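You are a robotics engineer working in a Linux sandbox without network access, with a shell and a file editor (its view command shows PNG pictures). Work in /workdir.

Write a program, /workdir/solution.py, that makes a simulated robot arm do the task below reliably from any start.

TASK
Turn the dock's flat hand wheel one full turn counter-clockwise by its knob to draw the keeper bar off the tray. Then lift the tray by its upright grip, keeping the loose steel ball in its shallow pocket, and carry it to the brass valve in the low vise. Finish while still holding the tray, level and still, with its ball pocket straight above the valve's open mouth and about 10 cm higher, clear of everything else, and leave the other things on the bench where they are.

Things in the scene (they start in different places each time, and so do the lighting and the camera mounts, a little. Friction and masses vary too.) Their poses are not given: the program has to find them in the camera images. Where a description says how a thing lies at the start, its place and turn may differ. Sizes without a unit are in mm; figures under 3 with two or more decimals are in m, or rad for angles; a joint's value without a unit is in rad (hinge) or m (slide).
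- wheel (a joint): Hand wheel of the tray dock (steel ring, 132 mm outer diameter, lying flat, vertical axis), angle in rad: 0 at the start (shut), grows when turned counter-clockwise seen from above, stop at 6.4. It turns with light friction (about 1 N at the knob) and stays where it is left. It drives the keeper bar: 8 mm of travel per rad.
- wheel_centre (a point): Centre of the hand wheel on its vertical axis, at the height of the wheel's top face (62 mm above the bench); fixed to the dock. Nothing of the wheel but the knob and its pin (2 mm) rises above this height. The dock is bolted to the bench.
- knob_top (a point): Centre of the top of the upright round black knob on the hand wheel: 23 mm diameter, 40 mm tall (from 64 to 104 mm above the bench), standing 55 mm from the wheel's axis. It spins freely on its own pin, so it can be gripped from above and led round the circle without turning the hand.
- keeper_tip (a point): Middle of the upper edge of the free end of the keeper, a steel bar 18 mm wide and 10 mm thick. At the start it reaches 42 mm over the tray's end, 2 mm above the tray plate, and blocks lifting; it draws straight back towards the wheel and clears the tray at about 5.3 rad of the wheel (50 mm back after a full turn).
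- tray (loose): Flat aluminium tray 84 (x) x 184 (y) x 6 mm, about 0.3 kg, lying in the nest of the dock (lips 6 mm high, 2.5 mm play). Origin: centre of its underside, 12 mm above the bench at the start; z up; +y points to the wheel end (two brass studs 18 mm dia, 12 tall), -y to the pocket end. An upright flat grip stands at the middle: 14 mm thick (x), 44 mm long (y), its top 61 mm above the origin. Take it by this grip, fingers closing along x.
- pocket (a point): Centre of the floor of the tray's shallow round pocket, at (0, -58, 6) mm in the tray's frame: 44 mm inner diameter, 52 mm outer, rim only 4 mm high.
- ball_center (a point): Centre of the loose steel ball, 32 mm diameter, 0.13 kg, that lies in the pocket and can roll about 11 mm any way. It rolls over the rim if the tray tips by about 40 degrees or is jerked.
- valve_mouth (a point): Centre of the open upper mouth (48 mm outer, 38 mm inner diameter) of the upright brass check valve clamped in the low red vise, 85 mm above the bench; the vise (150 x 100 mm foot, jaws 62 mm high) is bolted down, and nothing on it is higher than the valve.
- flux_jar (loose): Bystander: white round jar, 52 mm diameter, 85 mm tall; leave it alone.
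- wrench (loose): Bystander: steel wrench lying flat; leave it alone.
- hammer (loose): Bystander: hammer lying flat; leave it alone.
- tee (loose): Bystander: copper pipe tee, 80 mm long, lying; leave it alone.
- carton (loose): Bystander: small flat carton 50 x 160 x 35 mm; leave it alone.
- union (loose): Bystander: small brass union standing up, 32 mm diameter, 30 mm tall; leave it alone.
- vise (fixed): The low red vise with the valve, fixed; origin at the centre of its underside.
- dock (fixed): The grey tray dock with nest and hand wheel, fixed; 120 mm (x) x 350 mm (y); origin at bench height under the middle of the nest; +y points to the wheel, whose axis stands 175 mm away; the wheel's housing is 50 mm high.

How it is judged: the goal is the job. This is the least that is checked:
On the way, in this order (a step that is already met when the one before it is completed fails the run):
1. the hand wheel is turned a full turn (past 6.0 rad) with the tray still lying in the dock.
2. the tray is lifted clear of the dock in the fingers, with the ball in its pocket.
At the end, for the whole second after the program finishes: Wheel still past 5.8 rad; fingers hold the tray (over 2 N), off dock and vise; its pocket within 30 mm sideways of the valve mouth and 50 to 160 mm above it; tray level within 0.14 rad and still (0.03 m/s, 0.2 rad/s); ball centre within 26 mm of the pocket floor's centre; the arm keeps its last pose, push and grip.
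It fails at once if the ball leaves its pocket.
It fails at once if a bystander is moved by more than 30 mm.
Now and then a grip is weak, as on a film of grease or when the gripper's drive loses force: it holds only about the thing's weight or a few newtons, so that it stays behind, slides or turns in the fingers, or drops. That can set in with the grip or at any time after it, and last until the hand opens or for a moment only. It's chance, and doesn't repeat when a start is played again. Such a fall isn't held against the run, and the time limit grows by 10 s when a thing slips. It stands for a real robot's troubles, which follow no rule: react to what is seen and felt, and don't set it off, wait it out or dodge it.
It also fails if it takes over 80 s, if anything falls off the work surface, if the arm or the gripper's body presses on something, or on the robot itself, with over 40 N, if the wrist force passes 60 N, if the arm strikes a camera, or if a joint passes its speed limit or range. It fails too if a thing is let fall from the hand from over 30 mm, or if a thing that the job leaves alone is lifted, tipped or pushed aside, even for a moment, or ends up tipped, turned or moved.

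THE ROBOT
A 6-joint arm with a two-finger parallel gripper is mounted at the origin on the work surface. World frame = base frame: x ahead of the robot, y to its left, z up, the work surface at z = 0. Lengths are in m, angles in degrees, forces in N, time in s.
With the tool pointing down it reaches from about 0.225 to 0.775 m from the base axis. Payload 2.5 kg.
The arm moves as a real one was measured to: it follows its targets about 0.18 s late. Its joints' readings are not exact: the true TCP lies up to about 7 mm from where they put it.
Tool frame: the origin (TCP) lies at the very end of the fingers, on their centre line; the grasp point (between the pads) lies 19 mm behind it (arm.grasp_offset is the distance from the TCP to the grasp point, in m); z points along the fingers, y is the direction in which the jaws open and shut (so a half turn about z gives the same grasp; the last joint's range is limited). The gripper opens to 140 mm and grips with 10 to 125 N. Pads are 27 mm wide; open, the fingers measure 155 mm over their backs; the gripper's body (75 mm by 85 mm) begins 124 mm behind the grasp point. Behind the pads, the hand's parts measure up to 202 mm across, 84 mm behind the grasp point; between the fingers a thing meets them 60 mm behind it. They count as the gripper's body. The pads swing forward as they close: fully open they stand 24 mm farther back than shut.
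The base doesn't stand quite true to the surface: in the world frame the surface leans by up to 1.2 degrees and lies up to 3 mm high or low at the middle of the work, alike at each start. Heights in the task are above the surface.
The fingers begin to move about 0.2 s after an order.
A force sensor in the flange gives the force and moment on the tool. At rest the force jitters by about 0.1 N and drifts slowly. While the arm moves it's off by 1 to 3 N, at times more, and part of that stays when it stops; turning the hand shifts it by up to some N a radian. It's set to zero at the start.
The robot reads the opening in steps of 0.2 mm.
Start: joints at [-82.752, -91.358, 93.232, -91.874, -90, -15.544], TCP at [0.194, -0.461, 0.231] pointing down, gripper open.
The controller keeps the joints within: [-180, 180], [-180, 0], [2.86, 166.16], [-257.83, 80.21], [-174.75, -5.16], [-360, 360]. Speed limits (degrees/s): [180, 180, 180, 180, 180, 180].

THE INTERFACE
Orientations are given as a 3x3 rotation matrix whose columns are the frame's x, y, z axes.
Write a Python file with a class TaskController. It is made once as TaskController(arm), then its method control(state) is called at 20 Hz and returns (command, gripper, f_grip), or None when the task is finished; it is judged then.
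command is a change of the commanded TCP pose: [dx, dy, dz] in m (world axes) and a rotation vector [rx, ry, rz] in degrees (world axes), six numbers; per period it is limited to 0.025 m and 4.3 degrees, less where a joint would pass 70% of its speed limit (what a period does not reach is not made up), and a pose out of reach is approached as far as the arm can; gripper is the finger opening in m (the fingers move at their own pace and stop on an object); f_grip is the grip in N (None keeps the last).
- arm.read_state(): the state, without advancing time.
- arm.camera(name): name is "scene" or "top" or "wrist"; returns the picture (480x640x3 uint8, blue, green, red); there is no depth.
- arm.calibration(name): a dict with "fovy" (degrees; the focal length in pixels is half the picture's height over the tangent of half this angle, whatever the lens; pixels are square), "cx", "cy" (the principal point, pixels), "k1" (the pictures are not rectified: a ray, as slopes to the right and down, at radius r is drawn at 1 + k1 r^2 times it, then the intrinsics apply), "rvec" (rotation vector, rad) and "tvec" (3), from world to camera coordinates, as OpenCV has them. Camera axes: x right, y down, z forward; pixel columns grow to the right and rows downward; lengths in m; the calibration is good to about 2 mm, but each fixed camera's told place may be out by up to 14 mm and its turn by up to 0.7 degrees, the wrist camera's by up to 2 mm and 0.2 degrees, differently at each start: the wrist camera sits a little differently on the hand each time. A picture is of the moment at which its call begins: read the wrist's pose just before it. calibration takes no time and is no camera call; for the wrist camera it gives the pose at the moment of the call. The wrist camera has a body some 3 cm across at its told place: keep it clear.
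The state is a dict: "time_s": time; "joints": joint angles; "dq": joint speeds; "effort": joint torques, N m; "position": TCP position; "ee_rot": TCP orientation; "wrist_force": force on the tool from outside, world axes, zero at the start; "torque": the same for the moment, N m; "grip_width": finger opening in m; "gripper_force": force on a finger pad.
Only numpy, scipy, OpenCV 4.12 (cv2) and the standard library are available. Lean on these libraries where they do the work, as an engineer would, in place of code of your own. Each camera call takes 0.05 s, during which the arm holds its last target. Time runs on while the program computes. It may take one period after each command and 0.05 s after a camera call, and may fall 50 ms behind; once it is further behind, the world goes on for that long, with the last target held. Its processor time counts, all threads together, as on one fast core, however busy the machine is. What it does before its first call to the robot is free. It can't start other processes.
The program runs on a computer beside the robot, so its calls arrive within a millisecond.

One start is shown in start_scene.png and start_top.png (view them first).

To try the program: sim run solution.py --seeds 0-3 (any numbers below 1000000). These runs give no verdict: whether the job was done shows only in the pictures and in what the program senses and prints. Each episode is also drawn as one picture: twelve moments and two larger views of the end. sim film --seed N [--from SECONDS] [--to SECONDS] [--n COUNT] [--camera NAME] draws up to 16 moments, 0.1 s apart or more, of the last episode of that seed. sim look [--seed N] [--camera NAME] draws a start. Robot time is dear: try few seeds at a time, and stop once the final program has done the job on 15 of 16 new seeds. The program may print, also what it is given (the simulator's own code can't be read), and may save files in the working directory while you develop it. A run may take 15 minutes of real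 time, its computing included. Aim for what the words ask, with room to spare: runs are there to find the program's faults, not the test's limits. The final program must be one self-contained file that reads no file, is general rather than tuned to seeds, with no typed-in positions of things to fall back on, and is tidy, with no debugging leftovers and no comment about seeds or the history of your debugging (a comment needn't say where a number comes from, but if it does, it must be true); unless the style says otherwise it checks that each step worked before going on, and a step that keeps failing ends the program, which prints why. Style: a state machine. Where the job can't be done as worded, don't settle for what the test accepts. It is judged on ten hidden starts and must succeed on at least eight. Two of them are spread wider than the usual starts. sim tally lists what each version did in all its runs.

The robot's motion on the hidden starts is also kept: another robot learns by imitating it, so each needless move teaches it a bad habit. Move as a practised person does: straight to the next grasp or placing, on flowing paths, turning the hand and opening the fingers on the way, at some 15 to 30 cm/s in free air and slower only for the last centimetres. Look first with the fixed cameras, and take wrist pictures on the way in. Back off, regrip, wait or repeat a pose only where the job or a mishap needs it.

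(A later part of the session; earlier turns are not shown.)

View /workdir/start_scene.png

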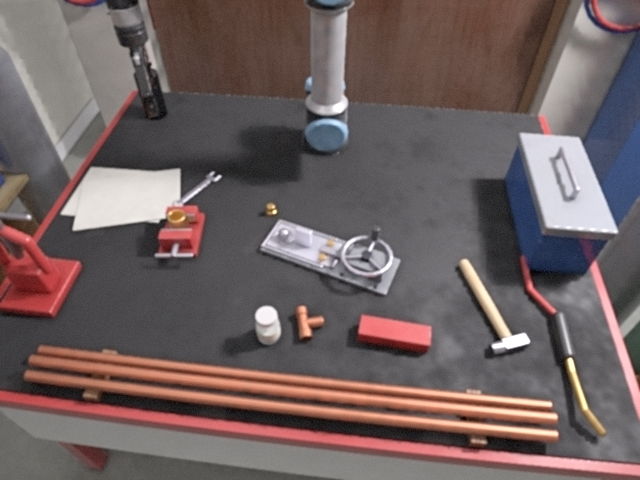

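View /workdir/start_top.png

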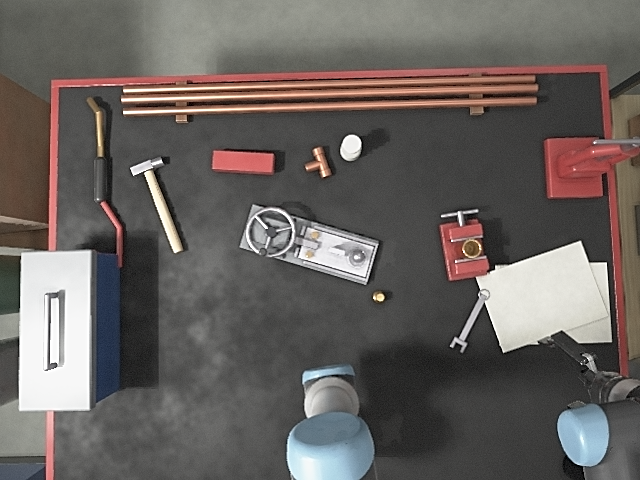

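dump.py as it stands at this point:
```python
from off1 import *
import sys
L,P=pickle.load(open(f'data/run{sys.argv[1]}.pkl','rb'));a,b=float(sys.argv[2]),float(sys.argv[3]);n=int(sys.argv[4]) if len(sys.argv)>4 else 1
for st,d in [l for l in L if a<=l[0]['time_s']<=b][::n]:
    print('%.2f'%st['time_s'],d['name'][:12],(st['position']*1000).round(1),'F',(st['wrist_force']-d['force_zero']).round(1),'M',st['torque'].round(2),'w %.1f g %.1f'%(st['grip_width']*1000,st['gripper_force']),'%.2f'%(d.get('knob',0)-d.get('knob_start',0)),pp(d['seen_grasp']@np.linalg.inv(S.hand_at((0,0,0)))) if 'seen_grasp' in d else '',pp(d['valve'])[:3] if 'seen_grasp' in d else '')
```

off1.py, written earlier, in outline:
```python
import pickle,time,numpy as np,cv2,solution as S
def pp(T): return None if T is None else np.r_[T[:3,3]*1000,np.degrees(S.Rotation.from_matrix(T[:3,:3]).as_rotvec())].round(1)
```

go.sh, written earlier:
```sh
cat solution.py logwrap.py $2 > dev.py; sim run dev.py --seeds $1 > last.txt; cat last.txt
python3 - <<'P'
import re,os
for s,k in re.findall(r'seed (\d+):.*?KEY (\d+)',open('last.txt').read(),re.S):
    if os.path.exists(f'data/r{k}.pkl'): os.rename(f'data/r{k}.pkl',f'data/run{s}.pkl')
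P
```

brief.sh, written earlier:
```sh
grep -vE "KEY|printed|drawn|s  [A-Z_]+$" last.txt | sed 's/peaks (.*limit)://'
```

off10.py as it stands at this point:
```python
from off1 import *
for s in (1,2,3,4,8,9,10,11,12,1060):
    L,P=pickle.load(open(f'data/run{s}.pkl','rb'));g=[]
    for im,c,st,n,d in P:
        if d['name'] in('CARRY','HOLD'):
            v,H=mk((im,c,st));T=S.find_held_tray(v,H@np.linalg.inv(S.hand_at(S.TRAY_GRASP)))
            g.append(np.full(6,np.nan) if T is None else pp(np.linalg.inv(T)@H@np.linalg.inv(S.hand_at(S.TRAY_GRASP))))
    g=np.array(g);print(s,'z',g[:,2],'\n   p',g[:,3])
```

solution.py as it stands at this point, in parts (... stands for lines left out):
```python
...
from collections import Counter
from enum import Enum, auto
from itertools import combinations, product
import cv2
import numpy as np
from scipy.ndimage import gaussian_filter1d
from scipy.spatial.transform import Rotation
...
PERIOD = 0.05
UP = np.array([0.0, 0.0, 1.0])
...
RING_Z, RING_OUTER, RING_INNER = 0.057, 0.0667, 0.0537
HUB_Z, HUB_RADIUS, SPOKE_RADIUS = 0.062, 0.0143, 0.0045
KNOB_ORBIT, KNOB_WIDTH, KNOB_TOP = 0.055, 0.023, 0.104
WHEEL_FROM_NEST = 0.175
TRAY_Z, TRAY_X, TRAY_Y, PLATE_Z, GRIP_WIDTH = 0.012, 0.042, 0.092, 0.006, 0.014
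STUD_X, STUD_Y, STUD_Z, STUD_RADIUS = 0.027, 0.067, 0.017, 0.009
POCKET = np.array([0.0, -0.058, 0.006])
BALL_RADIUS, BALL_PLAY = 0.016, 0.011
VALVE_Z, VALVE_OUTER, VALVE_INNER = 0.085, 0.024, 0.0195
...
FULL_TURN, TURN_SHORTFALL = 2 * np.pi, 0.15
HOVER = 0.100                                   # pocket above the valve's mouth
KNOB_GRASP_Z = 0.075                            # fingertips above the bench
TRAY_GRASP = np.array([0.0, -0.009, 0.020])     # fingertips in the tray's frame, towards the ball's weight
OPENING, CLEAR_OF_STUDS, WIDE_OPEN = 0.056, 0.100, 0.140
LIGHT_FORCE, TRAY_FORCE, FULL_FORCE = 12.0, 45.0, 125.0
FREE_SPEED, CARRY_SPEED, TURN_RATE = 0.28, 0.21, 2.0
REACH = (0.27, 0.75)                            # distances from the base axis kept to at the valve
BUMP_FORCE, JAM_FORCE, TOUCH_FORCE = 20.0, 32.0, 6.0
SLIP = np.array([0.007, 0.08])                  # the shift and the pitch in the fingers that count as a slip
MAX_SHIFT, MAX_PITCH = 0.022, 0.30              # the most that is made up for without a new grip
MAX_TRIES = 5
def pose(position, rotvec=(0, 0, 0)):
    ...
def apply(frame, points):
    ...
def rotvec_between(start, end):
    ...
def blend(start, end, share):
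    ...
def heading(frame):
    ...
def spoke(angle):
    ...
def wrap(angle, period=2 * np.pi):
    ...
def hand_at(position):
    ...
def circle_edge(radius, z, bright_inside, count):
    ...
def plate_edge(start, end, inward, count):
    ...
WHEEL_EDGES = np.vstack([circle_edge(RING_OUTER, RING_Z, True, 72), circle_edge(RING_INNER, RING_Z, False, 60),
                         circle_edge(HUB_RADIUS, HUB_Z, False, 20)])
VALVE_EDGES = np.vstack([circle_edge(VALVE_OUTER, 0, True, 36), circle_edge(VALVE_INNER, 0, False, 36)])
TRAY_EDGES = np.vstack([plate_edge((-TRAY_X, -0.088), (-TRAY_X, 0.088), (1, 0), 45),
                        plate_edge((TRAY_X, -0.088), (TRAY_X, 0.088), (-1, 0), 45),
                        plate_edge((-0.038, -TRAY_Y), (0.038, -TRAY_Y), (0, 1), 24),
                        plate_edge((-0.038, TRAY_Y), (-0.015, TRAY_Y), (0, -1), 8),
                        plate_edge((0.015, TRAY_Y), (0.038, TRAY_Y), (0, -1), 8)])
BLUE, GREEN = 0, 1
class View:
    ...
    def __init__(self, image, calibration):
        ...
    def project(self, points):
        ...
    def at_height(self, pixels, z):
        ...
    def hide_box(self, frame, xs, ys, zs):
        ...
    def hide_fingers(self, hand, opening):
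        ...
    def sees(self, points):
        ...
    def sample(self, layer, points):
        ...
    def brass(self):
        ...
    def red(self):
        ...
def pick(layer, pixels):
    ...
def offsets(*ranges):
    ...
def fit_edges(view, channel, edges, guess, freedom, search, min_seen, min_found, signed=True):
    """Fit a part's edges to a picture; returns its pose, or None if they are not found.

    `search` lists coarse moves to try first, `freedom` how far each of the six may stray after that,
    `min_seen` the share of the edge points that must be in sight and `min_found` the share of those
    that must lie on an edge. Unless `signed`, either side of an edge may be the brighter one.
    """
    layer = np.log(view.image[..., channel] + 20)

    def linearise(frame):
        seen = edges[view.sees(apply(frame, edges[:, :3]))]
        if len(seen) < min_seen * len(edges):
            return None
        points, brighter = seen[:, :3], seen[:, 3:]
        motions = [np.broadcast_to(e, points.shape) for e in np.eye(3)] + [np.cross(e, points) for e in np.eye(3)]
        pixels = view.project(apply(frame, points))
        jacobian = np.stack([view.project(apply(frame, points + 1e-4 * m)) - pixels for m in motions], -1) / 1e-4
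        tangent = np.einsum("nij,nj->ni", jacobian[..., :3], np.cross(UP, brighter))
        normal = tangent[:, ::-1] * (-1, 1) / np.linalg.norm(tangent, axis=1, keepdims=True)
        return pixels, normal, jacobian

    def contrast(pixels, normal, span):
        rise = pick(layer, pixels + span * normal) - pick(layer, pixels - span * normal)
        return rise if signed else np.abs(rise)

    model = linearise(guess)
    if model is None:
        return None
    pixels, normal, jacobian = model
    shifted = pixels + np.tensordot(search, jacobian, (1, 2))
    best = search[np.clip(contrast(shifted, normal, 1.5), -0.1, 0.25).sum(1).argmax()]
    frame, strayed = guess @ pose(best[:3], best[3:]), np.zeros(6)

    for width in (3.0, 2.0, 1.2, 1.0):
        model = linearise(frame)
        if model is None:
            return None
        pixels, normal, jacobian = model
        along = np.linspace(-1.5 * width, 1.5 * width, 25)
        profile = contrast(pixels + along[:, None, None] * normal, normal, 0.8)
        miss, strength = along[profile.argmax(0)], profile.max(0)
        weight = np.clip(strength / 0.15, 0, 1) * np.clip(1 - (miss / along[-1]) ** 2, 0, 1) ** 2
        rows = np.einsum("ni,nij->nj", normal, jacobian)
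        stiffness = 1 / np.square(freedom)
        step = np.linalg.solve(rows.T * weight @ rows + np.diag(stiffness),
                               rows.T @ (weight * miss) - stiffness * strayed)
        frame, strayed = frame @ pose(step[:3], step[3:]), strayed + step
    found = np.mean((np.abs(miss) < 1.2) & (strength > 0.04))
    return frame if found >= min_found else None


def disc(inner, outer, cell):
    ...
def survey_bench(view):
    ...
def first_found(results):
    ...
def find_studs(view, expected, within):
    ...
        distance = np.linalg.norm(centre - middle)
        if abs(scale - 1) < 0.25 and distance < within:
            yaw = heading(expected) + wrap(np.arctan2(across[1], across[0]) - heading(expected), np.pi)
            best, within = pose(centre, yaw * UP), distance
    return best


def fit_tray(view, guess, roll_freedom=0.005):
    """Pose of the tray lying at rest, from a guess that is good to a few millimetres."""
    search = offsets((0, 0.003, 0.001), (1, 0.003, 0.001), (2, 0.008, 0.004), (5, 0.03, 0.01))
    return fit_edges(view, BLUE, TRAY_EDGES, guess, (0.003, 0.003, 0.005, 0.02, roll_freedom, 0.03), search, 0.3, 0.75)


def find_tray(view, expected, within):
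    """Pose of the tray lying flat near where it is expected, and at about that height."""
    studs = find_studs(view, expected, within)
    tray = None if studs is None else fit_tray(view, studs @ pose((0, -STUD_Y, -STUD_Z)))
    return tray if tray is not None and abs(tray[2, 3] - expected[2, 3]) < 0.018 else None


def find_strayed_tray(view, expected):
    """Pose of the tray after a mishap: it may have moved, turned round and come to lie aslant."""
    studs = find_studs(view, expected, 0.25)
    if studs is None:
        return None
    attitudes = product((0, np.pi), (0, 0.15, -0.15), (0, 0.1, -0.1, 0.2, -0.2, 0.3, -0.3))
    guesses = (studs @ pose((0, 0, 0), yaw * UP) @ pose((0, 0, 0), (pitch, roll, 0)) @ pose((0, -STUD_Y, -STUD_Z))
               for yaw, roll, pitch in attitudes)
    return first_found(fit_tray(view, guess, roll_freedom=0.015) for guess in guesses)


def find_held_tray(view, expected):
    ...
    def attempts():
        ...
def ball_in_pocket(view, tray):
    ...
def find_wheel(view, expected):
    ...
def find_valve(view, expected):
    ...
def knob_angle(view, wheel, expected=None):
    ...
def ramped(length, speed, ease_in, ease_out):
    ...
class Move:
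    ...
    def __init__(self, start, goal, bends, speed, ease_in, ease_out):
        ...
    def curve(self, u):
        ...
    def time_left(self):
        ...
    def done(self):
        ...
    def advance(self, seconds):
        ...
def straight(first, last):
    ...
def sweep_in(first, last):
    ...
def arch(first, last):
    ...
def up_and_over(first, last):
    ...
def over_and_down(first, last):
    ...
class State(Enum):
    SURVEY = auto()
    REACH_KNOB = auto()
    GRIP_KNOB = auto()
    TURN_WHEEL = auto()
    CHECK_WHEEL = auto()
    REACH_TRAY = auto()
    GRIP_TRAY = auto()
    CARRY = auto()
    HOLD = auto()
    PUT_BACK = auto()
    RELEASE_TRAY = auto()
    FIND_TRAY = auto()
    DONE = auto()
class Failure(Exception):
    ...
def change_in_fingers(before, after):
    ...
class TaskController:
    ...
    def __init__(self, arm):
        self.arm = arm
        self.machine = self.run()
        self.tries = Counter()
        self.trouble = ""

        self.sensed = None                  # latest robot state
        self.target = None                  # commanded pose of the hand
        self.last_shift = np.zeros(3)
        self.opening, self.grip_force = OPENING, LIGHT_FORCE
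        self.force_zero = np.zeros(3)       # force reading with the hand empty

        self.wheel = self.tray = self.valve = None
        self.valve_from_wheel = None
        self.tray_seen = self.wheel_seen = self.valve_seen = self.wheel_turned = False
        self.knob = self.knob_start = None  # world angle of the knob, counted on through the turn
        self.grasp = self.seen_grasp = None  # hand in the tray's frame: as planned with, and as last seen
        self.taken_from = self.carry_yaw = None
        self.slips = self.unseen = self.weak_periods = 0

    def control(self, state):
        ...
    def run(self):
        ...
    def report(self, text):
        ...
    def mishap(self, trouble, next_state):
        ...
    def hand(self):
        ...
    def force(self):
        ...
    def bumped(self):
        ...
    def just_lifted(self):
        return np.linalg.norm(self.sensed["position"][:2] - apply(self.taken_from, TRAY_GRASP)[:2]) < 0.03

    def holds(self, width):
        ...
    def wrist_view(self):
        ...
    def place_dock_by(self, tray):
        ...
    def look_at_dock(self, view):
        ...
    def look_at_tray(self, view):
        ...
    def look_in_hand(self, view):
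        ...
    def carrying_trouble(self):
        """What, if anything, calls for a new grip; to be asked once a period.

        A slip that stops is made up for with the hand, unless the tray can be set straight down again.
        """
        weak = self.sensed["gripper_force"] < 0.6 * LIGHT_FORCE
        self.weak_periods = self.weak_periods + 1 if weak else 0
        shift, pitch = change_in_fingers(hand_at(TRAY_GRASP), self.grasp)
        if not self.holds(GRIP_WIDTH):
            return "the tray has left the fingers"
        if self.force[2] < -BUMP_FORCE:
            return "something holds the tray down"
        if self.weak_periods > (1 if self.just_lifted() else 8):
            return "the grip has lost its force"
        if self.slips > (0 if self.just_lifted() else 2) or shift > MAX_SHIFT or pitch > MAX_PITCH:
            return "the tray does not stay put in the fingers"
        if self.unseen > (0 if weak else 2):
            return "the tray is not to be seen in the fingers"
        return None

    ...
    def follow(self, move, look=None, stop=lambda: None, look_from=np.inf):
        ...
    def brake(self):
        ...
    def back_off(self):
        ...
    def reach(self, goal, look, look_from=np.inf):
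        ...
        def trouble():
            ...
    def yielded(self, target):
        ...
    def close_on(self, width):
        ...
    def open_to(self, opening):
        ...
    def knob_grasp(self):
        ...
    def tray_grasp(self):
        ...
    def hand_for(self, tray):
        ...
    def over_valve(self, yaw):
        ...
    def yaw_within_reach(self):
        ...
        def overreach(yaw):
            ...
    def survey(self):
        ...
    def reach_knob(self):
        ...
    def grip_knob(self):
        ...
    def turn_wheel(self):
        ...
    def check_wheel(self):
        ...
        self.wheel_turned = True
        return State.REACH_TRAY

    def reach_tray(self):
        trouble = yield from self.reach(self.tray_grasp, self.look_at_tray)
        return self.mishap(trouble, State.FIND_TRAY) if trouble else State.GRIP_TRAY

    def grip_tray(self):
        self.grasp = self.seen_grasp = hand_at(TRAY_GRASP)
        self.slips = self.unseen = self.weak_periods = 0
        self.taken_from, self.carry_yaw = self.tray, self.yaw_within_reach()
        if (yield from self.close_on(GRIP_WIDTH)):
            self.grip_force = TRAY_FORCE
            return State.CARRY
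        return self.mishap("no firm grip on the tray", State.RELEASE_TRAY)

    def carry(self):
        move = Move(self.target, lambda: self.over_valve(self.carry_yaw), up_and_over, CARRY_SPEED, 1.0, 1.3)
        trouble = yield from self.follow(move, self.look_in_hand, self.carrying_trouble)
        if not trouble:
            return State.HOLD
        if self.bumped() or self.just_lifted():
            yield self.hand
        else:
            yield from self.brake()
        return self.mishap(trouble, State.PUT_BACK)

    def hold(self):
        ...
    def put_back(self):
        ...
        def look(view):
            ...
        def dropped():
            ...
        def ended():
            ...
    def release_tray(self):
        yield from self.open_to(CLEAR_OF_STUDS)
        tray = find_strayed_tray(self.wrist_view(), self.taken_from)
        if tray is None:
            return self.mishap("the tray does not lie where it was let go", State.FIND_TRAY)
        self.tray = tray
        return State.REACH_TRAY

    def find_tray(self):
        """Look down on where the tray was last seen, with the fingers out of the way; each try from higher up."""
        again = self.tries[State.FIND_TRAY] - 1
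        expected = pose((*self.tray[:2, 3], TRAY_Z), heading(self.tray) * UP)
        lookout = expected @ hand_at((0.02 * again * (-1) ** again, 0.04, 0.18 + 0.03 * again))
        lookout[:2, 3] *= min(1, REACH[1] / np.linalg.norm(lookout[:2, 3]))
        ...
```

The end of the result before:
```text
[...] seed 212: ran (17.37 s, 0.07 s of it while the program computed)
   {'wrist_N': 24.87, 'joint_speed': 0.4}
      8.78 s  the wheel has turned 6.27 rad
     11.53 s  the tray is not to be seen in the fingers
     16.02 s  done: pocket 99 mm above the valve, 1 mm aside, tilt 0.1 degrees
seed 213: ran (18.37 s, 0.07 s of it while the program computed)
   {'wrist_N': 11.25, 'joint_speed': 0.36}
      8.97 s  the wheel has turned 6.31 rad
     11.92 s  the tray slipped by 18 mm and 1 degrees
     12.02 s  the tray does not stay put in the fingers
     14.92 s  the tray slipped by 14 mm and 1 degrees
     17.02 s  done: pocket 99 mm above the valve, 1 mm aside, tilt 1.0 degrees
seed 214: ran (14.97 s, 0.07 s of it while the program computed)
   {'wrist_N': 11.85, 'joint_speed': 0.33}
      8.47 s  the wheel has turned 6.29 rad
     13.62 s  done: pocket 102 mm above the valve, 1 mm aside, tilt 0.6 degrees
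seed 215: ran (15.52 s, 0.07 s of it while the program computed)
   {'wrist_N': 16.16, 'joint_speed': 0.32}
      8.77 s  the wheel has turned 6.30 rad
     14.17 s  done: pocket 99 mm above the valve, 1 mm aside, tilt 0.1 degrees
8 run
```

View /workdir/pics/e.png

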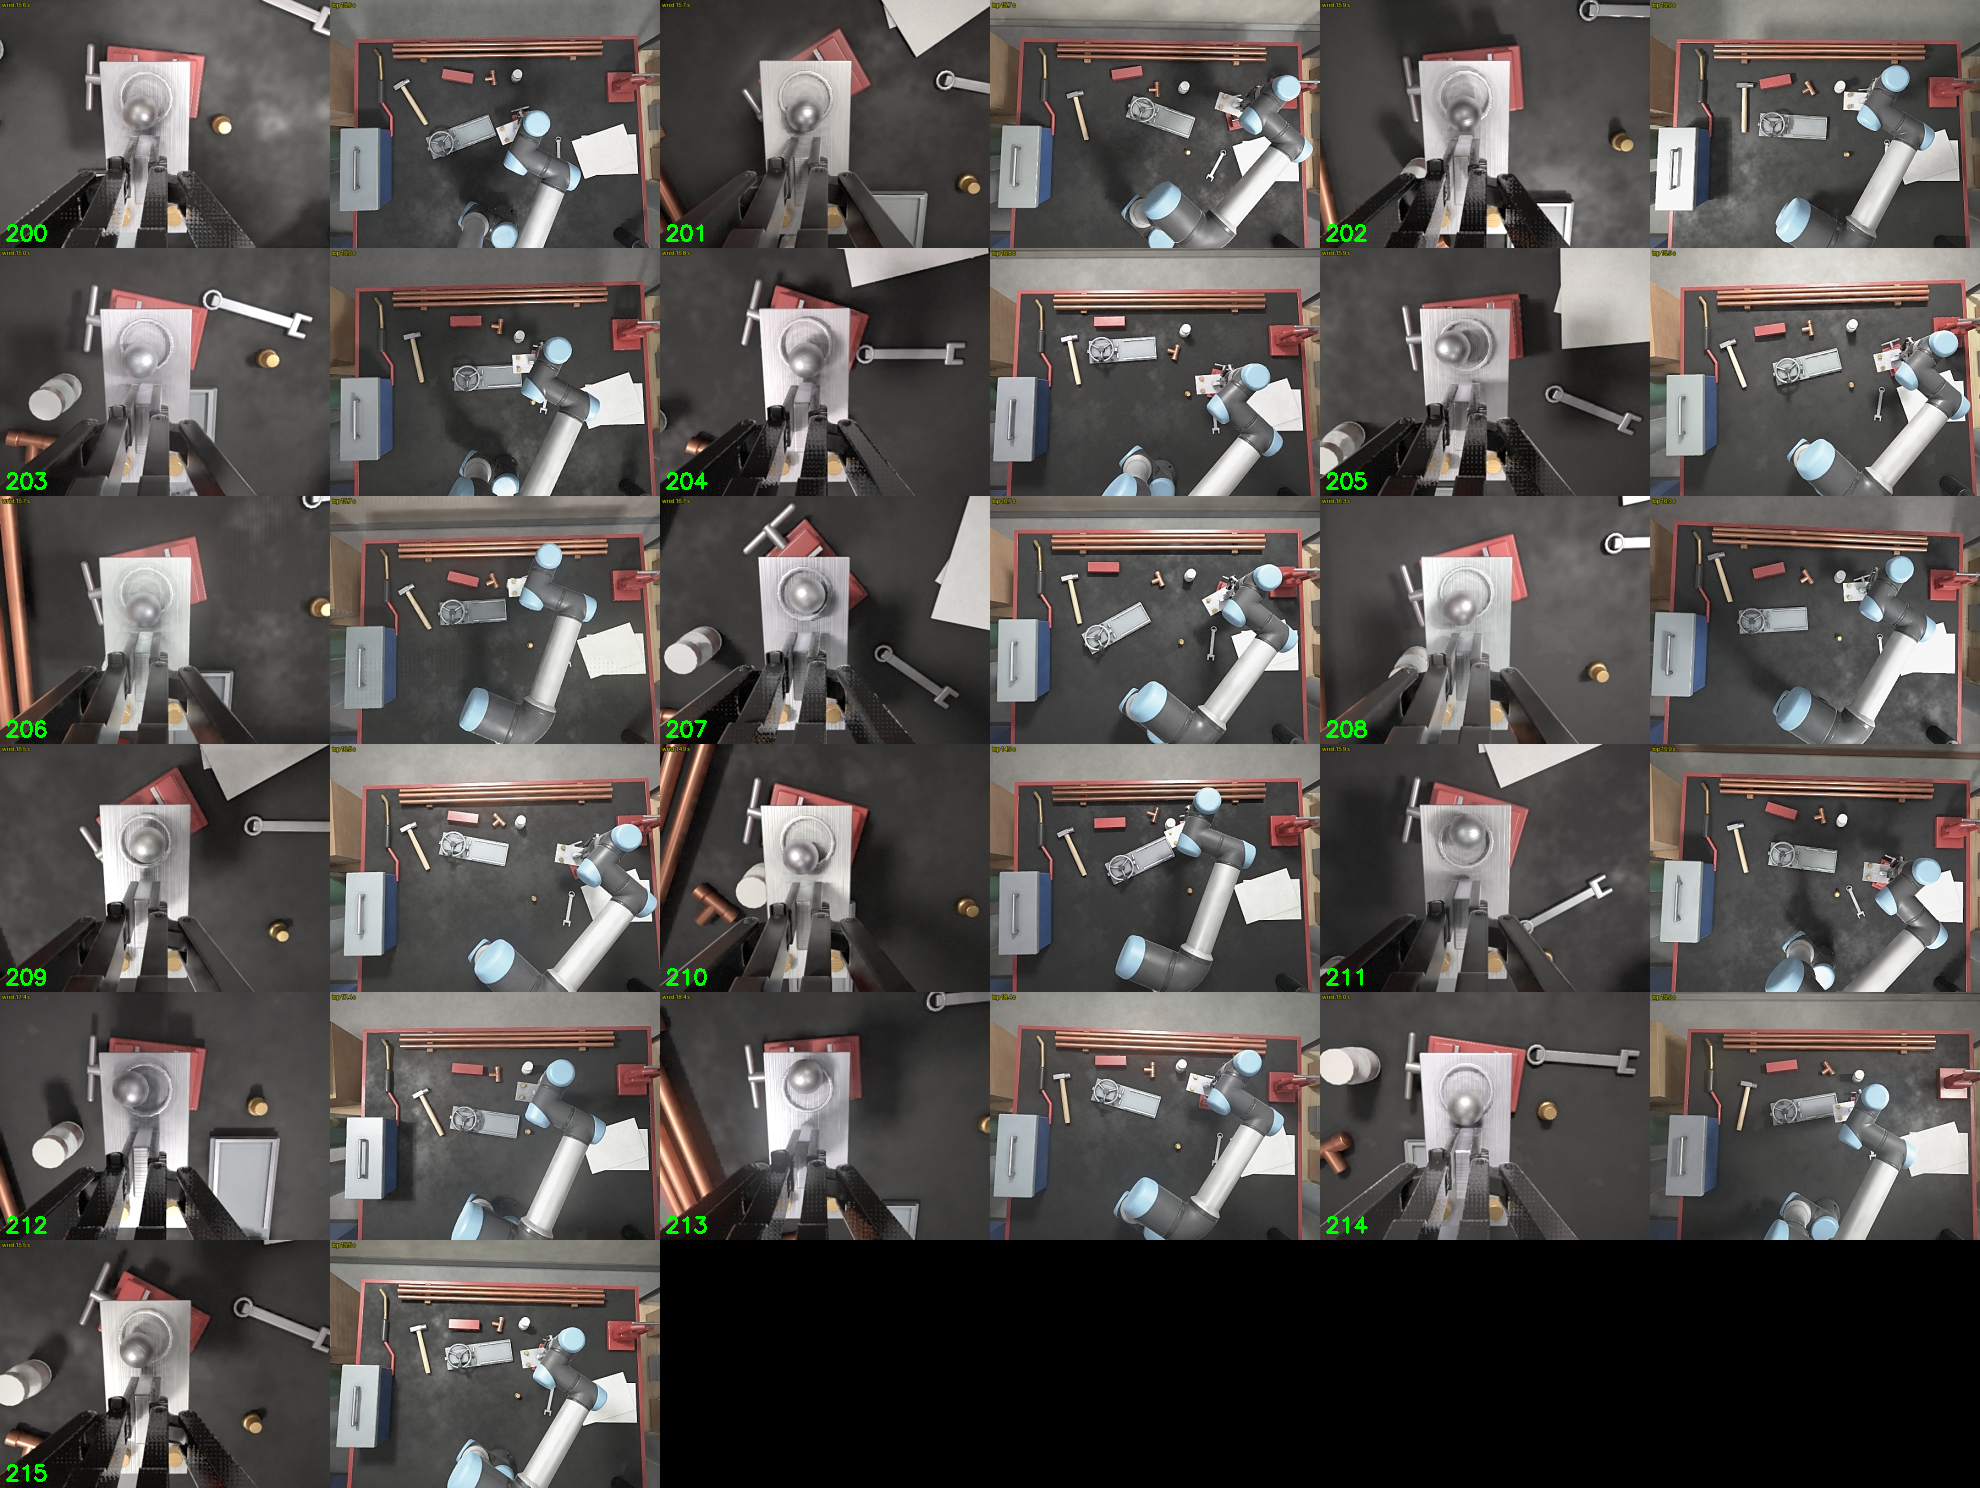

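```bash
cd /workdir; grep -A22 "^seed 212: ran" final2.txt | tail -13; sim film --seed 212 --from 10.9 --to 13.6 --n 12 --camera wrist; sim film --seed 213 --from 11.3 --to 15.8 --n 16 --camera wrist; python3 -c "
import cv2,glob,numpy as np
cv2.imwrite('pics/e.png',np.vstack([cv2.imread(sorted(glob.glob(f'pics/part_*_{s}.png'))[-1]) for s in (212,213)]))"
```

View /workdir/pics/e.png

```text
     10.72 s  GRIP_TRAY
     11.18 s  CARRY
     11.53 s  the tray is not to be seen in the fingers
     11.53 s  PUT_BACK
     11.53 s  RELEASE_TRAY
     12.12 s  REACH_TRAY
     12.38 s  GRIP_TRAY
     12.97 s  CARRY
     15.68 s  HOLD
     16.02 s  done: pocket 99 mm above the valve, 1 mm aside, tilt 0.1 degrees
seed 213: ran (18.37 s, 0.07 s of it while the program computed)
  peaks (forces smoothed over 0.04 s; joint_speed as a share of its limit): {'wrist_N': 11.25, 'joint_speed': 0.36}
  printed:
picture: /workdir/pics/part_1_212.png
picture: /workdir/pics/part_2_213.png
```

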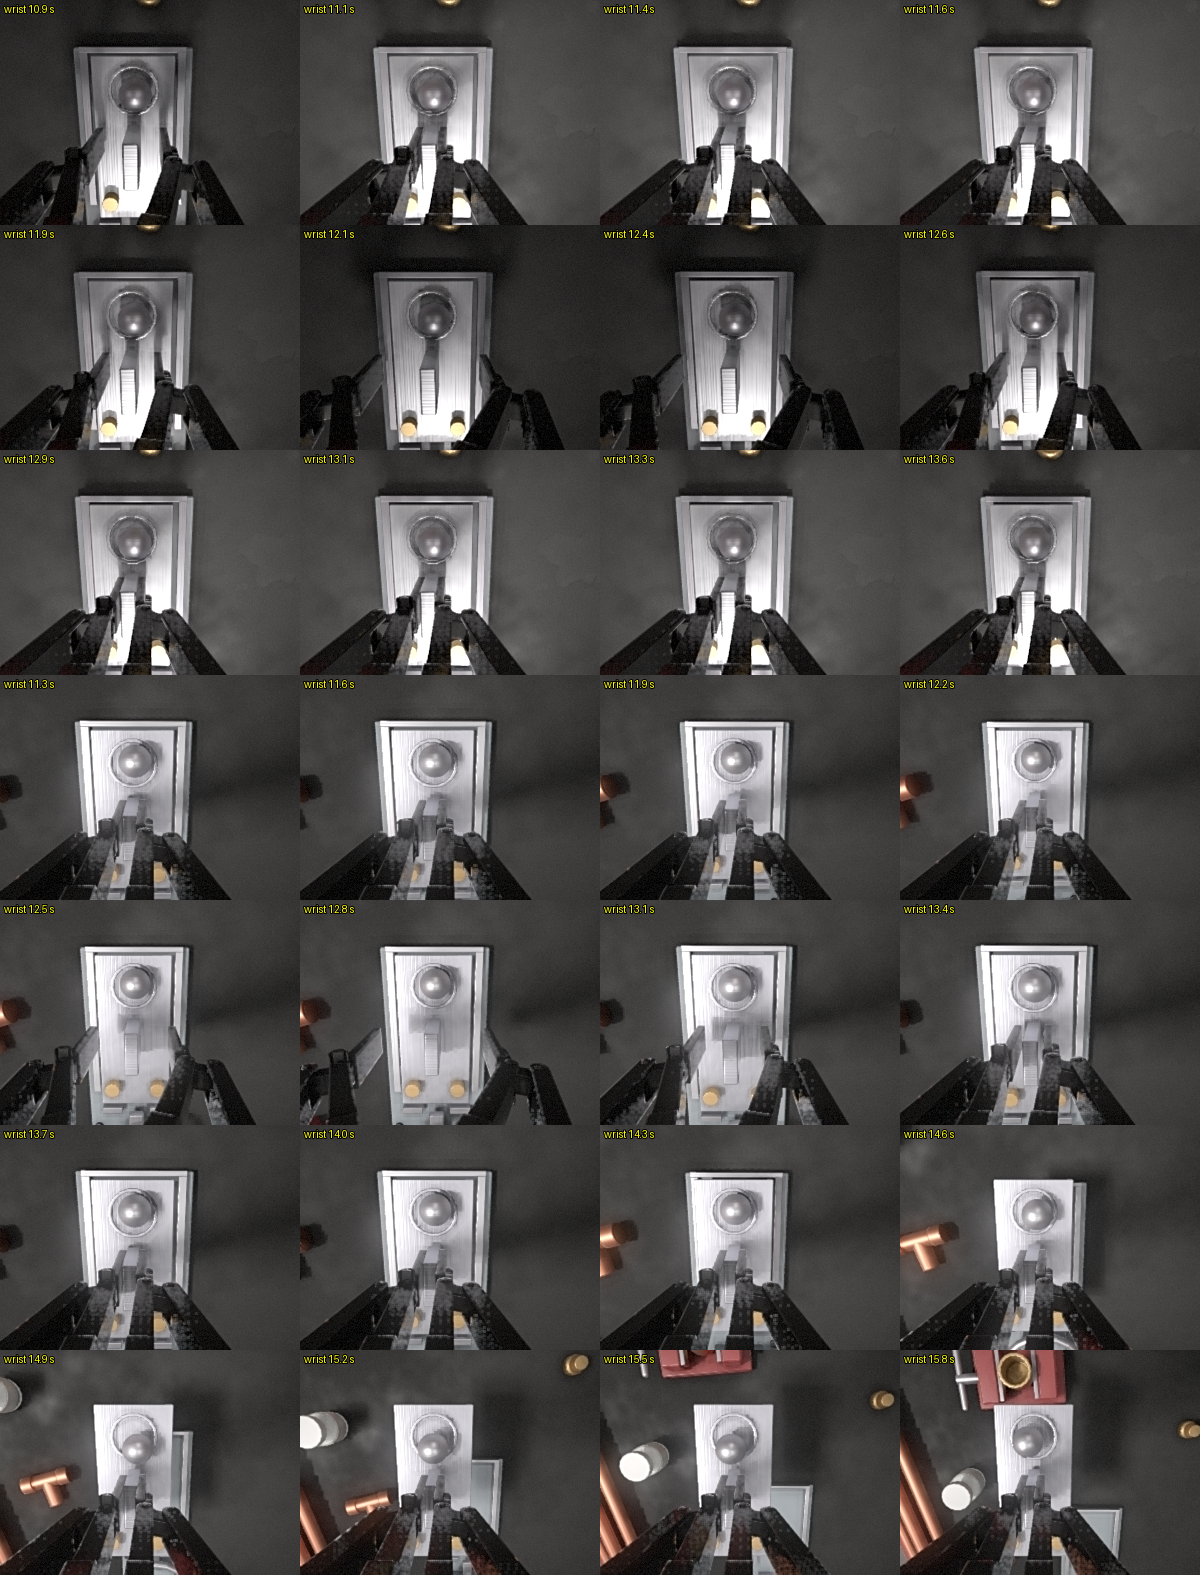

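```bash
cd /workdir; export OPENBLAS_NUM_THREADS=1; bash go.sh 212 >/dev/null; bash brief.sh; python3 dump.py 212 11.0 12.0; sed 's/^    return frame if found >= min_found else None/    print("   found",round(found,2),len(miss),end="");return frame if found >= min_found else None/' solution.py > soldbg.py; python3 - <<'E'
from off1 import *
import soldbg as D
L,P=pickle.load(open('data/run212.pkl','rb'))
for im,c,st,n,d in P:
    if d['name'] in('CARRY','HOLD','PUT_BACK'):
        v,H=mk((im,c,st));T=D.find_held_tray(v,H@np.linalg.inv(d['grasp']));print(' ',round(st['time_s'],2),None if T is None else pp(np.linalg.inv(T)@H@np.linalg.inv(S.hand_at(S.TRAY_GRASP))))
E
```

```text
seed 212: ran (16.37 s, 0.07 s of it while the program computed)
   {'wrist_N': 23.99, 'joint_speed': 0.4}
      8.77 s  the wheel has turned 6.27 rad
     14.12 s  the tray is not at rest, level, over the valve
     15.02 s  done: pocket 101 mm above the valve, 0 mm aside, tilt 0.2 degrees
1 run
11.02 GRIP_TRAY [454.5  26.4  31. ] F [-0.7  0.1  0.5] M [-0.09  0.08 -0.03] w 16.2 g 0.0 6.27 [ 0. -9. 20.  0.  0.  0.] [ 573.3 -189.9   85. ]
11.07 CARRY [454.7  26.3  31.1] F [-1.9  0.6  2.8] M [ 0.03  0.37 -0.08] w 13.8 g 11.6 6.27 [ 0. -9. 20.  0.  0.  0.] [ 573.3 -189.9   85. ]
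11.12 CARRY [454.7  26.3  31.1] F [-2.4  0.3  3.9] M [ 0.04  0.37 -0.09] w 13.0 g 44.7 6.27 [ 0. -9. 20.  0.  0.  0.] [ 573.3 -189.9   85. ]
11.17 CARRY [454.7  26.3  31.1] F [-2.2  0.4  3.9] M [ 0.07  0.34 -0.11] w 13.0 g 44.7 6.27 [ 0. -9. 20.  0.  0.  0.] [ 573.3 -189.9   85. ]
11.22 CARRY [454.7  26.3  31.1] F [-1.3  0.3  2.8] M [ 0.01  0.12 -0.11] w 13.0 g 44.5 6.27 [-1.6 -9.9 17.8 -2.4  0.  -0.3] [ 573.3 -189.9   85. ]
11.32 CARRY [454.4  26.4  31.3] F [-0.4  0.1 -3.1] M [-0.16 -0.05 -0.03] w 13.0 g 44.0 6.27 [-1.6 -9.9 17.8 -2.4  0.  -0.3] [ 573.3 -189.9   85. ]
11.37 CARRY [454.3  26.4  31.6] F [-0.5  0.1 -4. ] M [-0.15  0.02 -0.04] w 13.0 g 44.0 6.27 [-1.6 -9.9 17.8 -2.4  0.  -0.3] [ 573.3 -189.9   85. ]
11.42 CARRY [454.2  26.4  32.3] F [-0.6  0.5 -4.3] M [-0.12 -0.01 -0.03] w 13.0 g 44.0 6.27 [-1.6 -9.9 17.8 -2.4  0.  -0.3] [ 573.3 -189.9   85. ]
11.47 CARRY [454.2  26.4  33.6] F [-0.2  0.  -5.1] M [-0.14 -0.01 -0.04] w 13.0 g 44.0 6.27 [-1.7 -9.8 18.  -2.1  0.  -0.1] [ 573.3 -189.9   85. ]
11.57 CARRY [454.3  26.4  38. ] F [-0.5 -0.2 -4. ] M [-0.16 -0.04 -0.05] w 13.0 g 44.0 6.27 [-1.7 -9.8 18.  -2.1  0.  -0.1] [ 573.3 -189.9   85. ]
11.62 CARRY [454.3  26.4  40.7] F [-0.3  0.2 -5.4] M [-0.15  0.03 -0.03] w 13.0 g 44.0 6.27 [-1.7 -9.8 18.  -2.1  0.  -0.1] [ 573.3 -189.9   85. ]
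11.67 CARRY [454.3  26.3  44.4] F [-0.5 -0.4 -5.7] M [-0.16  0.02 -0.04] w 13.0 g 44.0 6.27 [-1.7 -9.8 18.  -2.1  0.  -0.1] [ 573.3 -189.9   85. ]
11.72 CARRY [454.4  26.2  49. ] F [-1.   0.2 -5.2] M [-0.14 -0.01 -0.01] w 13.0 g 44.0 6.27 [-1.5 -9.8 19.2 -2.2  0.  -0.1] [ 573.3 -189.9   85. ]
11.82 CARRY [455.   25.7  61.1] F [-0.8  0.6 -2.3] M [-0.13 -0.06 -0.04] w 13.0 g 44.0 6.27 [-1.5 -9.8 19.2 -2.2  0.  -0.1] [ 573.3 -189.9   85. ]
11.87 CARRY [455.2  25.4  67.2] F [-0.6  0.3 -5.4] M [-0.12  0.04 -0.02] w 13.0 g 44.0 6.27 [-1.5 -9.8 19.2 -2.2  0.  -0.1] [ 573.3 -189.9   85. ]
11.92 CARRY [455.5  24.9  74.5] F [-0.8 -0.3 -6. ] M [-0.12  0.04 -0.03] w 13.0 g 44.0 6.27 [-1.5 -9.8 19.2 -2.2  0.  -0.1] [ 573.3 -189.9   85. ]
11.97 CARRY [456.2  24.1  82.8] F [-1.2  0.7 -5.3] M [-0.1   0.04 -0.01] w 13.0 g 44.0 6.27 [ -1.6 -10.1  18.4  -2.9   0.   -0. ] [ 573.3 -189.9   85. ]
   found 0.84 64  11.22 [-1.6 -1.7 -2.5 -2.4  0.  -0.3]
   found 0.81 64  11.47 [-1.7 -1.5 -2.3 -2.1  0.  -0.1]
   found 0.83 65  11.72 [-1.5 -1.6 -1.2 -2.2  0.  -0.1]
   found 0.8 64  11.97 [-1.6 -2.1 -2.  -2.9  0.  -0. ]
   found 0.95 66  12.22 [-1.9  1.4 -0.1  2.2  0.  -0.1]
   found 0.75 64  12.47 [-1.9 -1.8 -1.6 -2.5  0.   0.1]
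   found 0.7 64   found 0.66 68   found 0.58 66   found 0.66 68   found 0.49 69   found 0.67 70   found 0.66 68   found 0.61 66   found 0.67 70   found 0.47 70   found 0.67 72  12.72 None
   found 0.69 64   found 0.63 68   found 0.64 66   found 0.65 68   found 0.49 68   found 0.67 72   found 0.63 68   found 0.68 66   found 0.66 68   found 0.44 70   found 0.63 70  12.97 None
   found 0.8 64  13.22 [-1.4 -2.2 -3.7 -3.   0.   0. ]
   found 0.8 64  13.47 [-1.4 -2.3 -3.3 -3.1  0.  -0. ]
   found 0.8 64  13.92 [-1.5 -2.3 -3.3 -3.2  0.  -0.1]
   found 0.78 64  14.12 [-1.4 -2.3 -3.3 -3.2  0.  -0.1]
   found 0.89 63  14.32 [-1.6 -2.4 -5.4 -3.2  0.  -0.2]
   found 0.89 63  14.82 [-1.6 -2.4 -4.7 -3.2  0.  -0.2]
   found 0.87 63  15.02 [-1.6 -2.4 -4.8 -3.3  0.  -0.1]
```

```bash
cd /workdir; export OPENBLAS_NUM_THREADS=1; sed 's/^    return frame if found >= min_found else None/    global M;M=(miss,strength,pixels,normal,found);return frame/' solution.py > soldbg.py; python3 - <<'E'
from off1 import *
import soldbg as D
L,P=pickle.load(open('data/run212.pkl','rb'));ims=[]
for im,c,st,n,d in P:
    if d['name'] in('REACH_TRAY','GRIP_TRAY'): print(round(st['time_s'],2),pp(d['tray']))
    if round(st['time_s'],2) in(11.22,12.72,13.92):
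        v,H=mk((im,c,st));T=D.find_held_tray(v,H@np.linalg.inv(S.hand_at(S.TRAY_GRASP)));m,s_,px,nn,f=D.M;print(f,m.round(1),s_.round(2),sep='\n')
        b=cv2.resize(im[90:380,160:400],None,fx=2.6,fy=2.6,interpolation=cv2.INTER_CUBIC)
        for q in px:cv2.circle(b,tuple(np.round((q-(160,90)+.5)*2.6-.5).astype(int).tolist()),1,(0,0,255),-1)
        ims.append(b)
print(pp([d for st,d in L if 'taken_from' in d][0]['taken_from']))
cv2.imwrite('pics/e.png',np.hstack(ims))
E
```

View /workdir/pics/e.png

```text
8.97 [458.8  39.1  15.3   0.6  -0.1  -8. ]
9.22 [458.8  38.1  17.2  -0.2   0.   -7.9]
9.47 [458.8  37.8  18.6   0.1  -0.   -7.9]
9.72 [458.2  36.3  18.9   0.2  -0.   -8.3]
9.97 [457.8  33.9  13.9   0.3  -0.   -8.1]
10.22 [456.5  35.3  12.4   2.7  -0.1  -7.9]
0.84375
[-1.  -0.8 -0.9 -0.4 -0.5 -0.6 -0.4  0.   0.   0.2  0.   0.5  0.4  0.4  0.5  1.   0.9  0.8  0.6  1.4 -1.5 -1.5 -1.5 -1.5 -1.5 -1.5 -1.5 -1.2 -1.5 -1.1 -1.1 -0.9 -0.4 -0.5 -0.2  0.2 -0.1  0.2  0.
  0.4 -0.5 -0.5 -0.5 -0.5 -0.5 -0.5 -0.5 -0.5  0.4  0.4  0.4  0.2  0.2  0.2  0.5  0.1  0.1  0.2  0.   0.2  0.1  0.1  0.6  0.6]
[0.26 0.28 0.31 0.28 0.31 0.35 0.36 0.31 0.35 0.35 0.37 0.29 0.32 0.34 0.36 0.3  0.34 0.43 0.44 0.35 0.14 0.2  0.21 0.25 0.39 0.34 0.39 0.43 0.45 0.43 0.45 0.52 0.5  0.51 0.51 0.53 0.59 0.55 0.6
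 0.61 0.61 0.55 0.55 0.58 0.5  0.54 0.51 0.52 0.51 0.52 0.47 0.51 0.51 0.53 0.48 0.49 0.55 0.46 0.48 0.46 0.46 0.5  0.49 0.51]
0.703125
[-1.1 -0.4 -0.5 -0.6 -0.9 -1.1 -1.2  0.   0.6  0.5  0.4  0.8  0.9  0.8  0.6  0.9  0.8  0.9  0.8  0.5  0.5 -1.5 -1.5 -1.5 -1.5 -1.5 -1.5 -1.5 -1.5 -1.5 -1.5 -1.5 -1.5 -1.2 -1.2 -0.6 -0.4 -0.4  0.2
  0.4 -0.2  0.1 -0.1 -0.1 -0.1 -0.1 -0.6 -0.1  0.  -0.6 -0.6 -0.5 -0.5  0.4  0.5  0.5  0.5  1.1  1.1  0.5  1.5  1.4  1.4  0. ]
[0.47 0.46 0.51 0.55 0.51 0.65 0.75 0.31 0.25 0.3  0.32 0.21 0.22 0.32 0.29 0.24 0.23 0.33 0.4  0.39 0.01 0.03 0.03 0.07 0.17 0.14 0.24 0.38 0.31 0.45 0.51 0.48 0.54 0.54 0.51 0.56 0.52 0.55 0.58
 0.52 0.47 0.45 0.48 0.49 0.52 0.6  0.6  0.59 0.56 0.64 0.67 0.7  0.69 0.48 0.43 0.4  0.4  0.25 0.34 0.27 0.26 0.29 0.38 0.45]
0.796875
[-0.2 -0.4 -0.1 -0.2 -0.4  0.  -0.1  0.1  0.   0.5  0.4  0.5 -0.5  0.2  0.1  0.  -0.1  0.4  0.5  0.  -1.5 -1.5 -1.5 -1.5 -1.5 -1.5 -1.5 -1.5 -1.5 -1.5 -1.5 -1.4 -1.2 -0.9 -1.1  0.   0.  -0.4  0.2
  0.4  0.4  0.4  0.4 -0.2  0.5 -0.5 -0.2 -0.2 -0.2 -0.6 -0.2 -0.6 -0.6 -0.8 -0.4  0.6  0.2  0.5  0.5  0.4  0.4  0.4  0.2  0.1]
[0.35 0.42 0.36 0.36 0.39 0.5  0.53 0.4  0.36 0.44 0.43 0.34 0.58 0.54 0.57 0.52 0.57 0.57 0.58 0.48 0.02 0.05 0.07 0.08 0.24 0.29 0.28 0.46 0.48 0.48 0.51 0.5  0.55 0.58 0.48 0.49 0.56 0.46 0.51
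 0.52 0.34 0.41 0.39 0.5  0.27 0.47 0.43 0.42 0.42 0.41 0.39 0.48 0.52 0.6  0.41 0.37 0.47 0.48 0.5  0.46 0.48 0.55 0.57 0.72]
[455.7  36.6  11.2   3.6  -0.2  -7.5]
```

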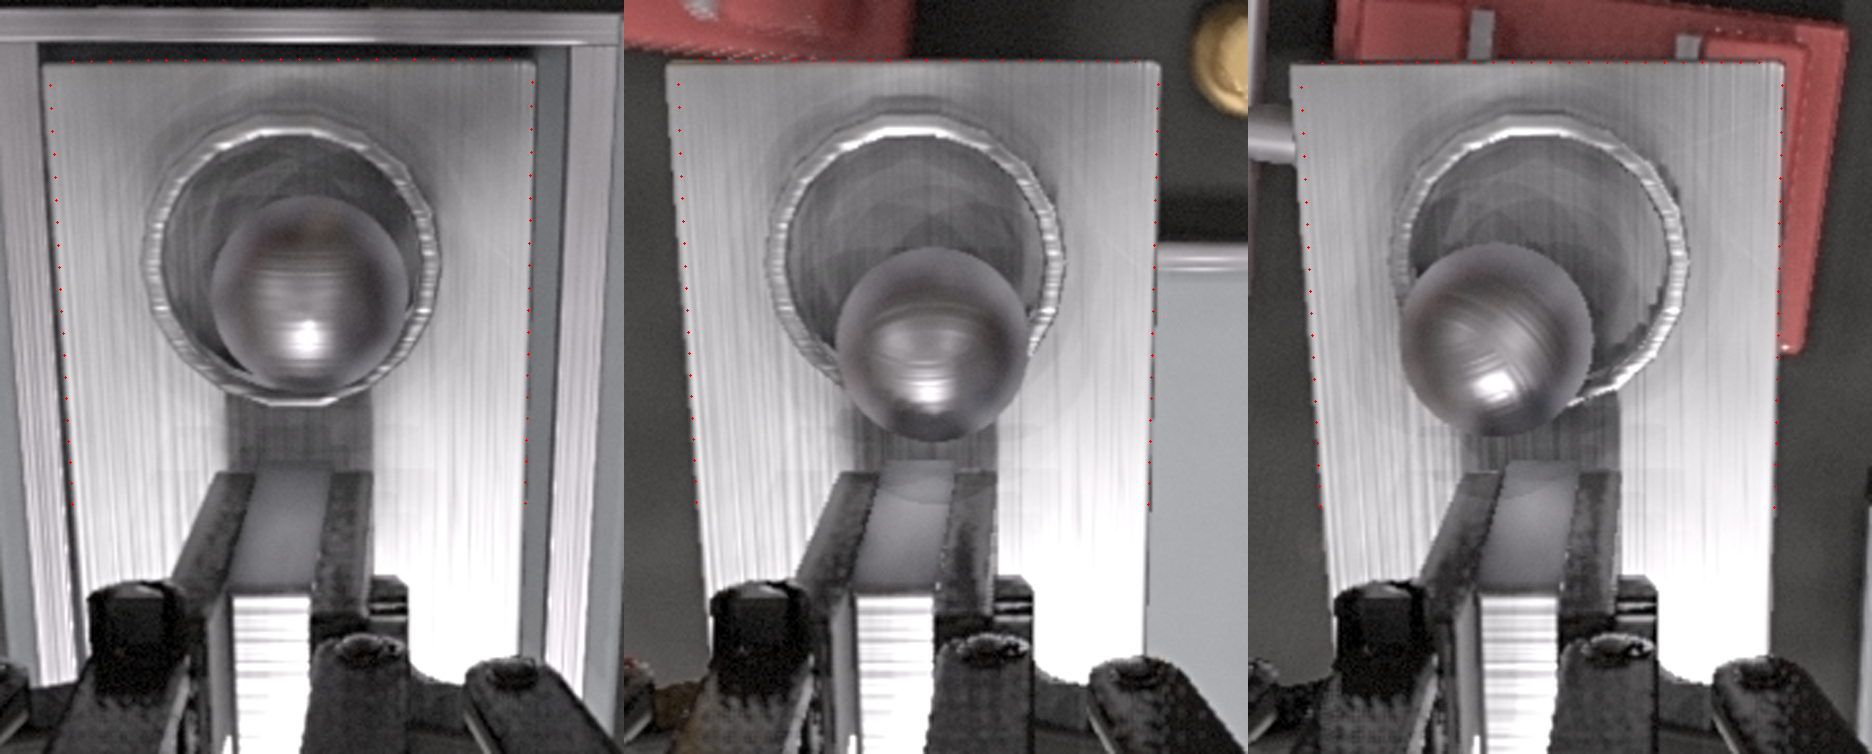

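```bash
cd /workdir; export OPENBLAS_NUM_THREADS=1; python3 - <<'E'
s=open('solution.py').read()
a=s.index("def fit_tray");b=s.index("def find_tray")
s=s[:a]+'''def fit_tray(view, guess, tilt_freedom=0.002):
    """Pose of the tray lying at rest, from a guess that is good to a few millimetres.

    Its outline says little about its tilt, least of all in glare, so that is kept near the guess.
    """
    search = offsets((0, 0.003, 0.001), (1, 0.004, 0.001), (2, 0.008, 0.004), (5, 0.03, 0.01))
    freedom = (0.003, 0.003, 0.005, tilt_freedom, tilt_freedom, 0.03)
    return fit_edges(view, BLUE, TRAY_EDGES, guess, freedom, search, 0.3, 0.75)


'''+s[b:]
s=s.replace("roll_freedom=0.015","tilt_freedom=0.015")
a=s.index("    def grip_tray");b=s.index("    def carry(")
s=s[:a]+'''    def grip_tray(self):
        self.taken_from = self.tray
        if not (yield from self.close_on(GRIP_WIDTH)):
            return self.mishap("no firm grip on the tray", State.RELEASE_TRAY)
        # How the tray sits in the fingers before the lift is what slips are measured from.
        tray = fit_tray(self.wrist_view(), self.tray)
        if tray is not None:
            self.taken_from = self.tray = tray
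        self.grasp = self.seen_grasp = np.linalg.inv(self.tray) @ self.hand
        self.slips = self.unseen = self.weak_periods = 0
        self.grip_force, self.carry_yaw = TRAY_FORCE, self.yaw_within_reach()
        return State.CARRY

'''+s[b:]
s=s.replace("if self.unseen > (0 if weak else 2):","if self.unseen > (0 if weak else 4):")
open('solution.py','w').write(s)
E
sed 's/^    return frame if found >= min_found else None/    global F;F=found;return frame if found >= min_found else None/' solution.py > soldbg.py
cat > off13.py <<'E'
from off1 import *
import soldbg as D
for s in (1,4,8,9,10,11,12,106,1060,212):
    L,P=pickle.load(open(f'data/run{s}.pkl','rb'));T=None;G=None;o=[];fs=[];ap=[]
    for im,c,st,n,d in P[1:]:
        v,H=mk((im,c,st))
        if d['name']=='REACH_TRAY' and G is None:
            if T is None:T=S.pose(d['tray'][:3,3],S.heading(d['tray'])*S.UP)
            R=D.find_tray(v,T,.03)
            if R is None:R=D.fit_tray(v,T)
            ap.append(round(D.F,2))
            if R is not None:T=R
        if d['name'] in('CARRY','HOLD'):
            if G is None:
                R=D.fit_tray(v,T);print(s,'approach',np.array(ap),'T',pp(T)[2:5],'base',round(D.F,2),None if R is None else pp(np.linalg.inv(T)@R));G=np.linalg.inv(T if R is None else R)@H;continue
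            R=D.find_held_tray(v,H@np.linalg.inv(G));fs.append(D.F)
            o.append([np.nan]*2 if R is None else [1000*((np.linalg.inv(R)@H)[2,3]-G[2,3]),np.degrees(S.rotvec_between(G,np.linalg.inv(R)@H)[0])])
    o=np.array(o).round(1);print('   z',o[:,0],'\n   p',o[:,1],'\n   f',np.round(fs,2))
E
python3 off13.py
```

```text
1 approach [1. 1. 1. 1. 1. 1.] T [16.8  0.2  0. ] base 1.0 [ 2.1 -0.1 -2.8  0.  -0.   0.3]
   z [ 1.1  1.2 -3.   0.6  0.1  0.3  0.1  0.2  0.3  0.3  0.4  0.5  0.5] 
   p [-0.2  0.4 -0.4  0.  -0.1 -0.1 -0.1 -0.   0.1 -0.3 -0.3 -0.2 -0.2] 
   f [1.   1.   1.   1.   1.   1.   1.   1.   1.   1.   1.   0.98 1.  ]
4 approach [1. 1. 1. 1. 1. 1.] T [11.5  0.1 -0. ] base 1.0 [ 0.6  0.1 -1.   0.   0.   0.2]
   z [-0.5  0.7  1.9 -1.8  1.2  1.  11.  10.2 10.2  3.7  3.7] 
   p [-0.1 -0.2 -0.   0.4  0.5  0.8  0.3 -1.3 -1.1 -0.4 -0.3] 
   f [1.   1.   1.   1.   1.   0.98 0.94 0.99 0.94 0.78 0.76]
8 approach [1.   1.   1.   1.   0.99 0.98] T [14.2  0.2 -0. ] base 1.0 [ 1.4  0.4 -1.9  0.  -0.   0.1]
   z [-1.2 -0.1 -1.1 -1.   0.1 -0.3  0.5 -0.2  1.9  1.   0.9  1.2  0.9  0.3 -1.2  0.4  0.2  0.2] 
   p [-0.1  0.5  0.4 -0.3 -0.2  0.3  0.6  0.8  0.8  1.   0.6  0.6  0.9  0.4  0.3  0.3  0.3  0.3] 
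   f [1.   1.   0.94 1.   0.98 0.98 1.   1.   1.   0.83 0.98 1.   0.98 0.97 0.88 0.95 0.92 0.94]
9 approach [1.   1.   1.   1.   1.   0.95] T [14.9  0.1 -0. ] base 1.0 [ 0.1  0.5 -0.3  0.   0.   0.2]
   z [-0.1  1.2  1.2  0.7  0.   0.3 -0.1 -0.2  0.   0.2  0.1] 
   p [ 0.1  0.4 -0.1 -0.  -0.   0.2  0.  -0.3 -0.3 -0.2 -0.2] 
   f [1.   1.   0.98 0.97 1.   0.98 1.   0.98 0.94 0.97 0.97]
10 approach [1. 1. 1. 1. 1. 1.] T [13.7  0.2 -0. ] base 1.0 [ 1.7  0.3 -2.5  0.  -0.   0.4]
   z [-0.4 -0.5 -5.2 -1.2  2.6  2.9  2.5  2.7  2.7  2.9  2.8] 
   p [ 0.2  0.3  0.   0.3 -0.3 -0.1 -0.4 -0.5 -0.4 -0.3 -0.3] 
   f [1.   1.   1.   1.   1.   0.98 1.   0.97 0.97 0.91 0.91]
11 approach [1.   1.   0.97 0.97 0.77 0.9 ] T [ 9.5  0.  -0. ] base 1.0 [-1.   0.9  1.7  0.  -0.   0.3]
   z [ 0.1  2.   0.8  0.3  1.2  0.9 -0.5 -0.4 -0.3 -0.1 -0.3  0.1 -0.1 -0.2] 
   p [ 0.4  0.2  0.3 -0.7  0.2  0.2  0.3  0.5  0.5  0.4 -0.1  0.2  0.1  0.2] 
   f [1.   1.   0.92 1.   0.97 1.   1.   1.   0.97 0.95 0.91 0.96 0.95 0.95]
12 approach [1.   1.   1.   1.   0.87 0.91] T [13.6  0.1  0. ] base 1.0 [ 1.1  0.2  1.3  0.  -0.   0.4]
   z [-0.1  1.5  1.6 -0.1 -1.7 -1.1 -1.1 -1.2 -0.7 -1.2 -1.4 -1.3 -1.3] 
   p [ 0.   0.3 -0.7  0.   0.   0.  -0.  -0.   0.6 -0.  -0.2 -0.4 -0.4] 
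   f [1.   1.   1.   1.   1.   1.   1.   1.   1.   0.98 1.   0.94 0.95]
106 approach [0.9  0.91 0.94 1.   0.97 0.88] T [11.8 -0.   0. ] base 0.98 [ 0.8  0.3  0.1 -0.   0.   0.4]
   z [0.4 1.5] 
   p [ 0.4 -0. ] 
   f [0.98 1.  ]
1060 approach [0.9  0.86 0.85 1.   0.99 0.88] T [11.7 -0.   0. ] base 0.98 [ 0.8  0.3  0.5 -0.   0.   0.5]
   z [ 0.6  1.7  2.5 -5.3  0.2  0.4 -0.8 -1.1 -1.1 -1.  -1.1] 
   p [ 0.3 -0.1 -0.3  0.7  0.5  0.9  0.5 -0.1 -0.1 -0.  -0. ] 
   f [0.98 1.   1.   1.   0.97 0.98 0.97 0.98 0.98 0.98 0.98]
212 approach [0.98 0.98 0.9  1.   0.8  0.92] T [7.8 0.  0. ] base 1.0 [ 1.5  1.1  2.6  0.  -0.   0.7]
   z [-0.1  0.9 -1.1 -1.  -0.3 -0.7 -1.3 -2.1 -1.9 -1.9 -1.7 -1.8 -1.8 -2. ] 
   p [ 0.1 -0.1 -0.4 -0.9 -0.3 -0.1 -0.3 -0.6 -0.6 -0.7 -0.7 -0.7 -0.7 -0.7] 
   f [0.97 1.   1.   1.   0.97 0.98 0.98 1.   0.98 1.   1.   1.   0.98 0.95]
```

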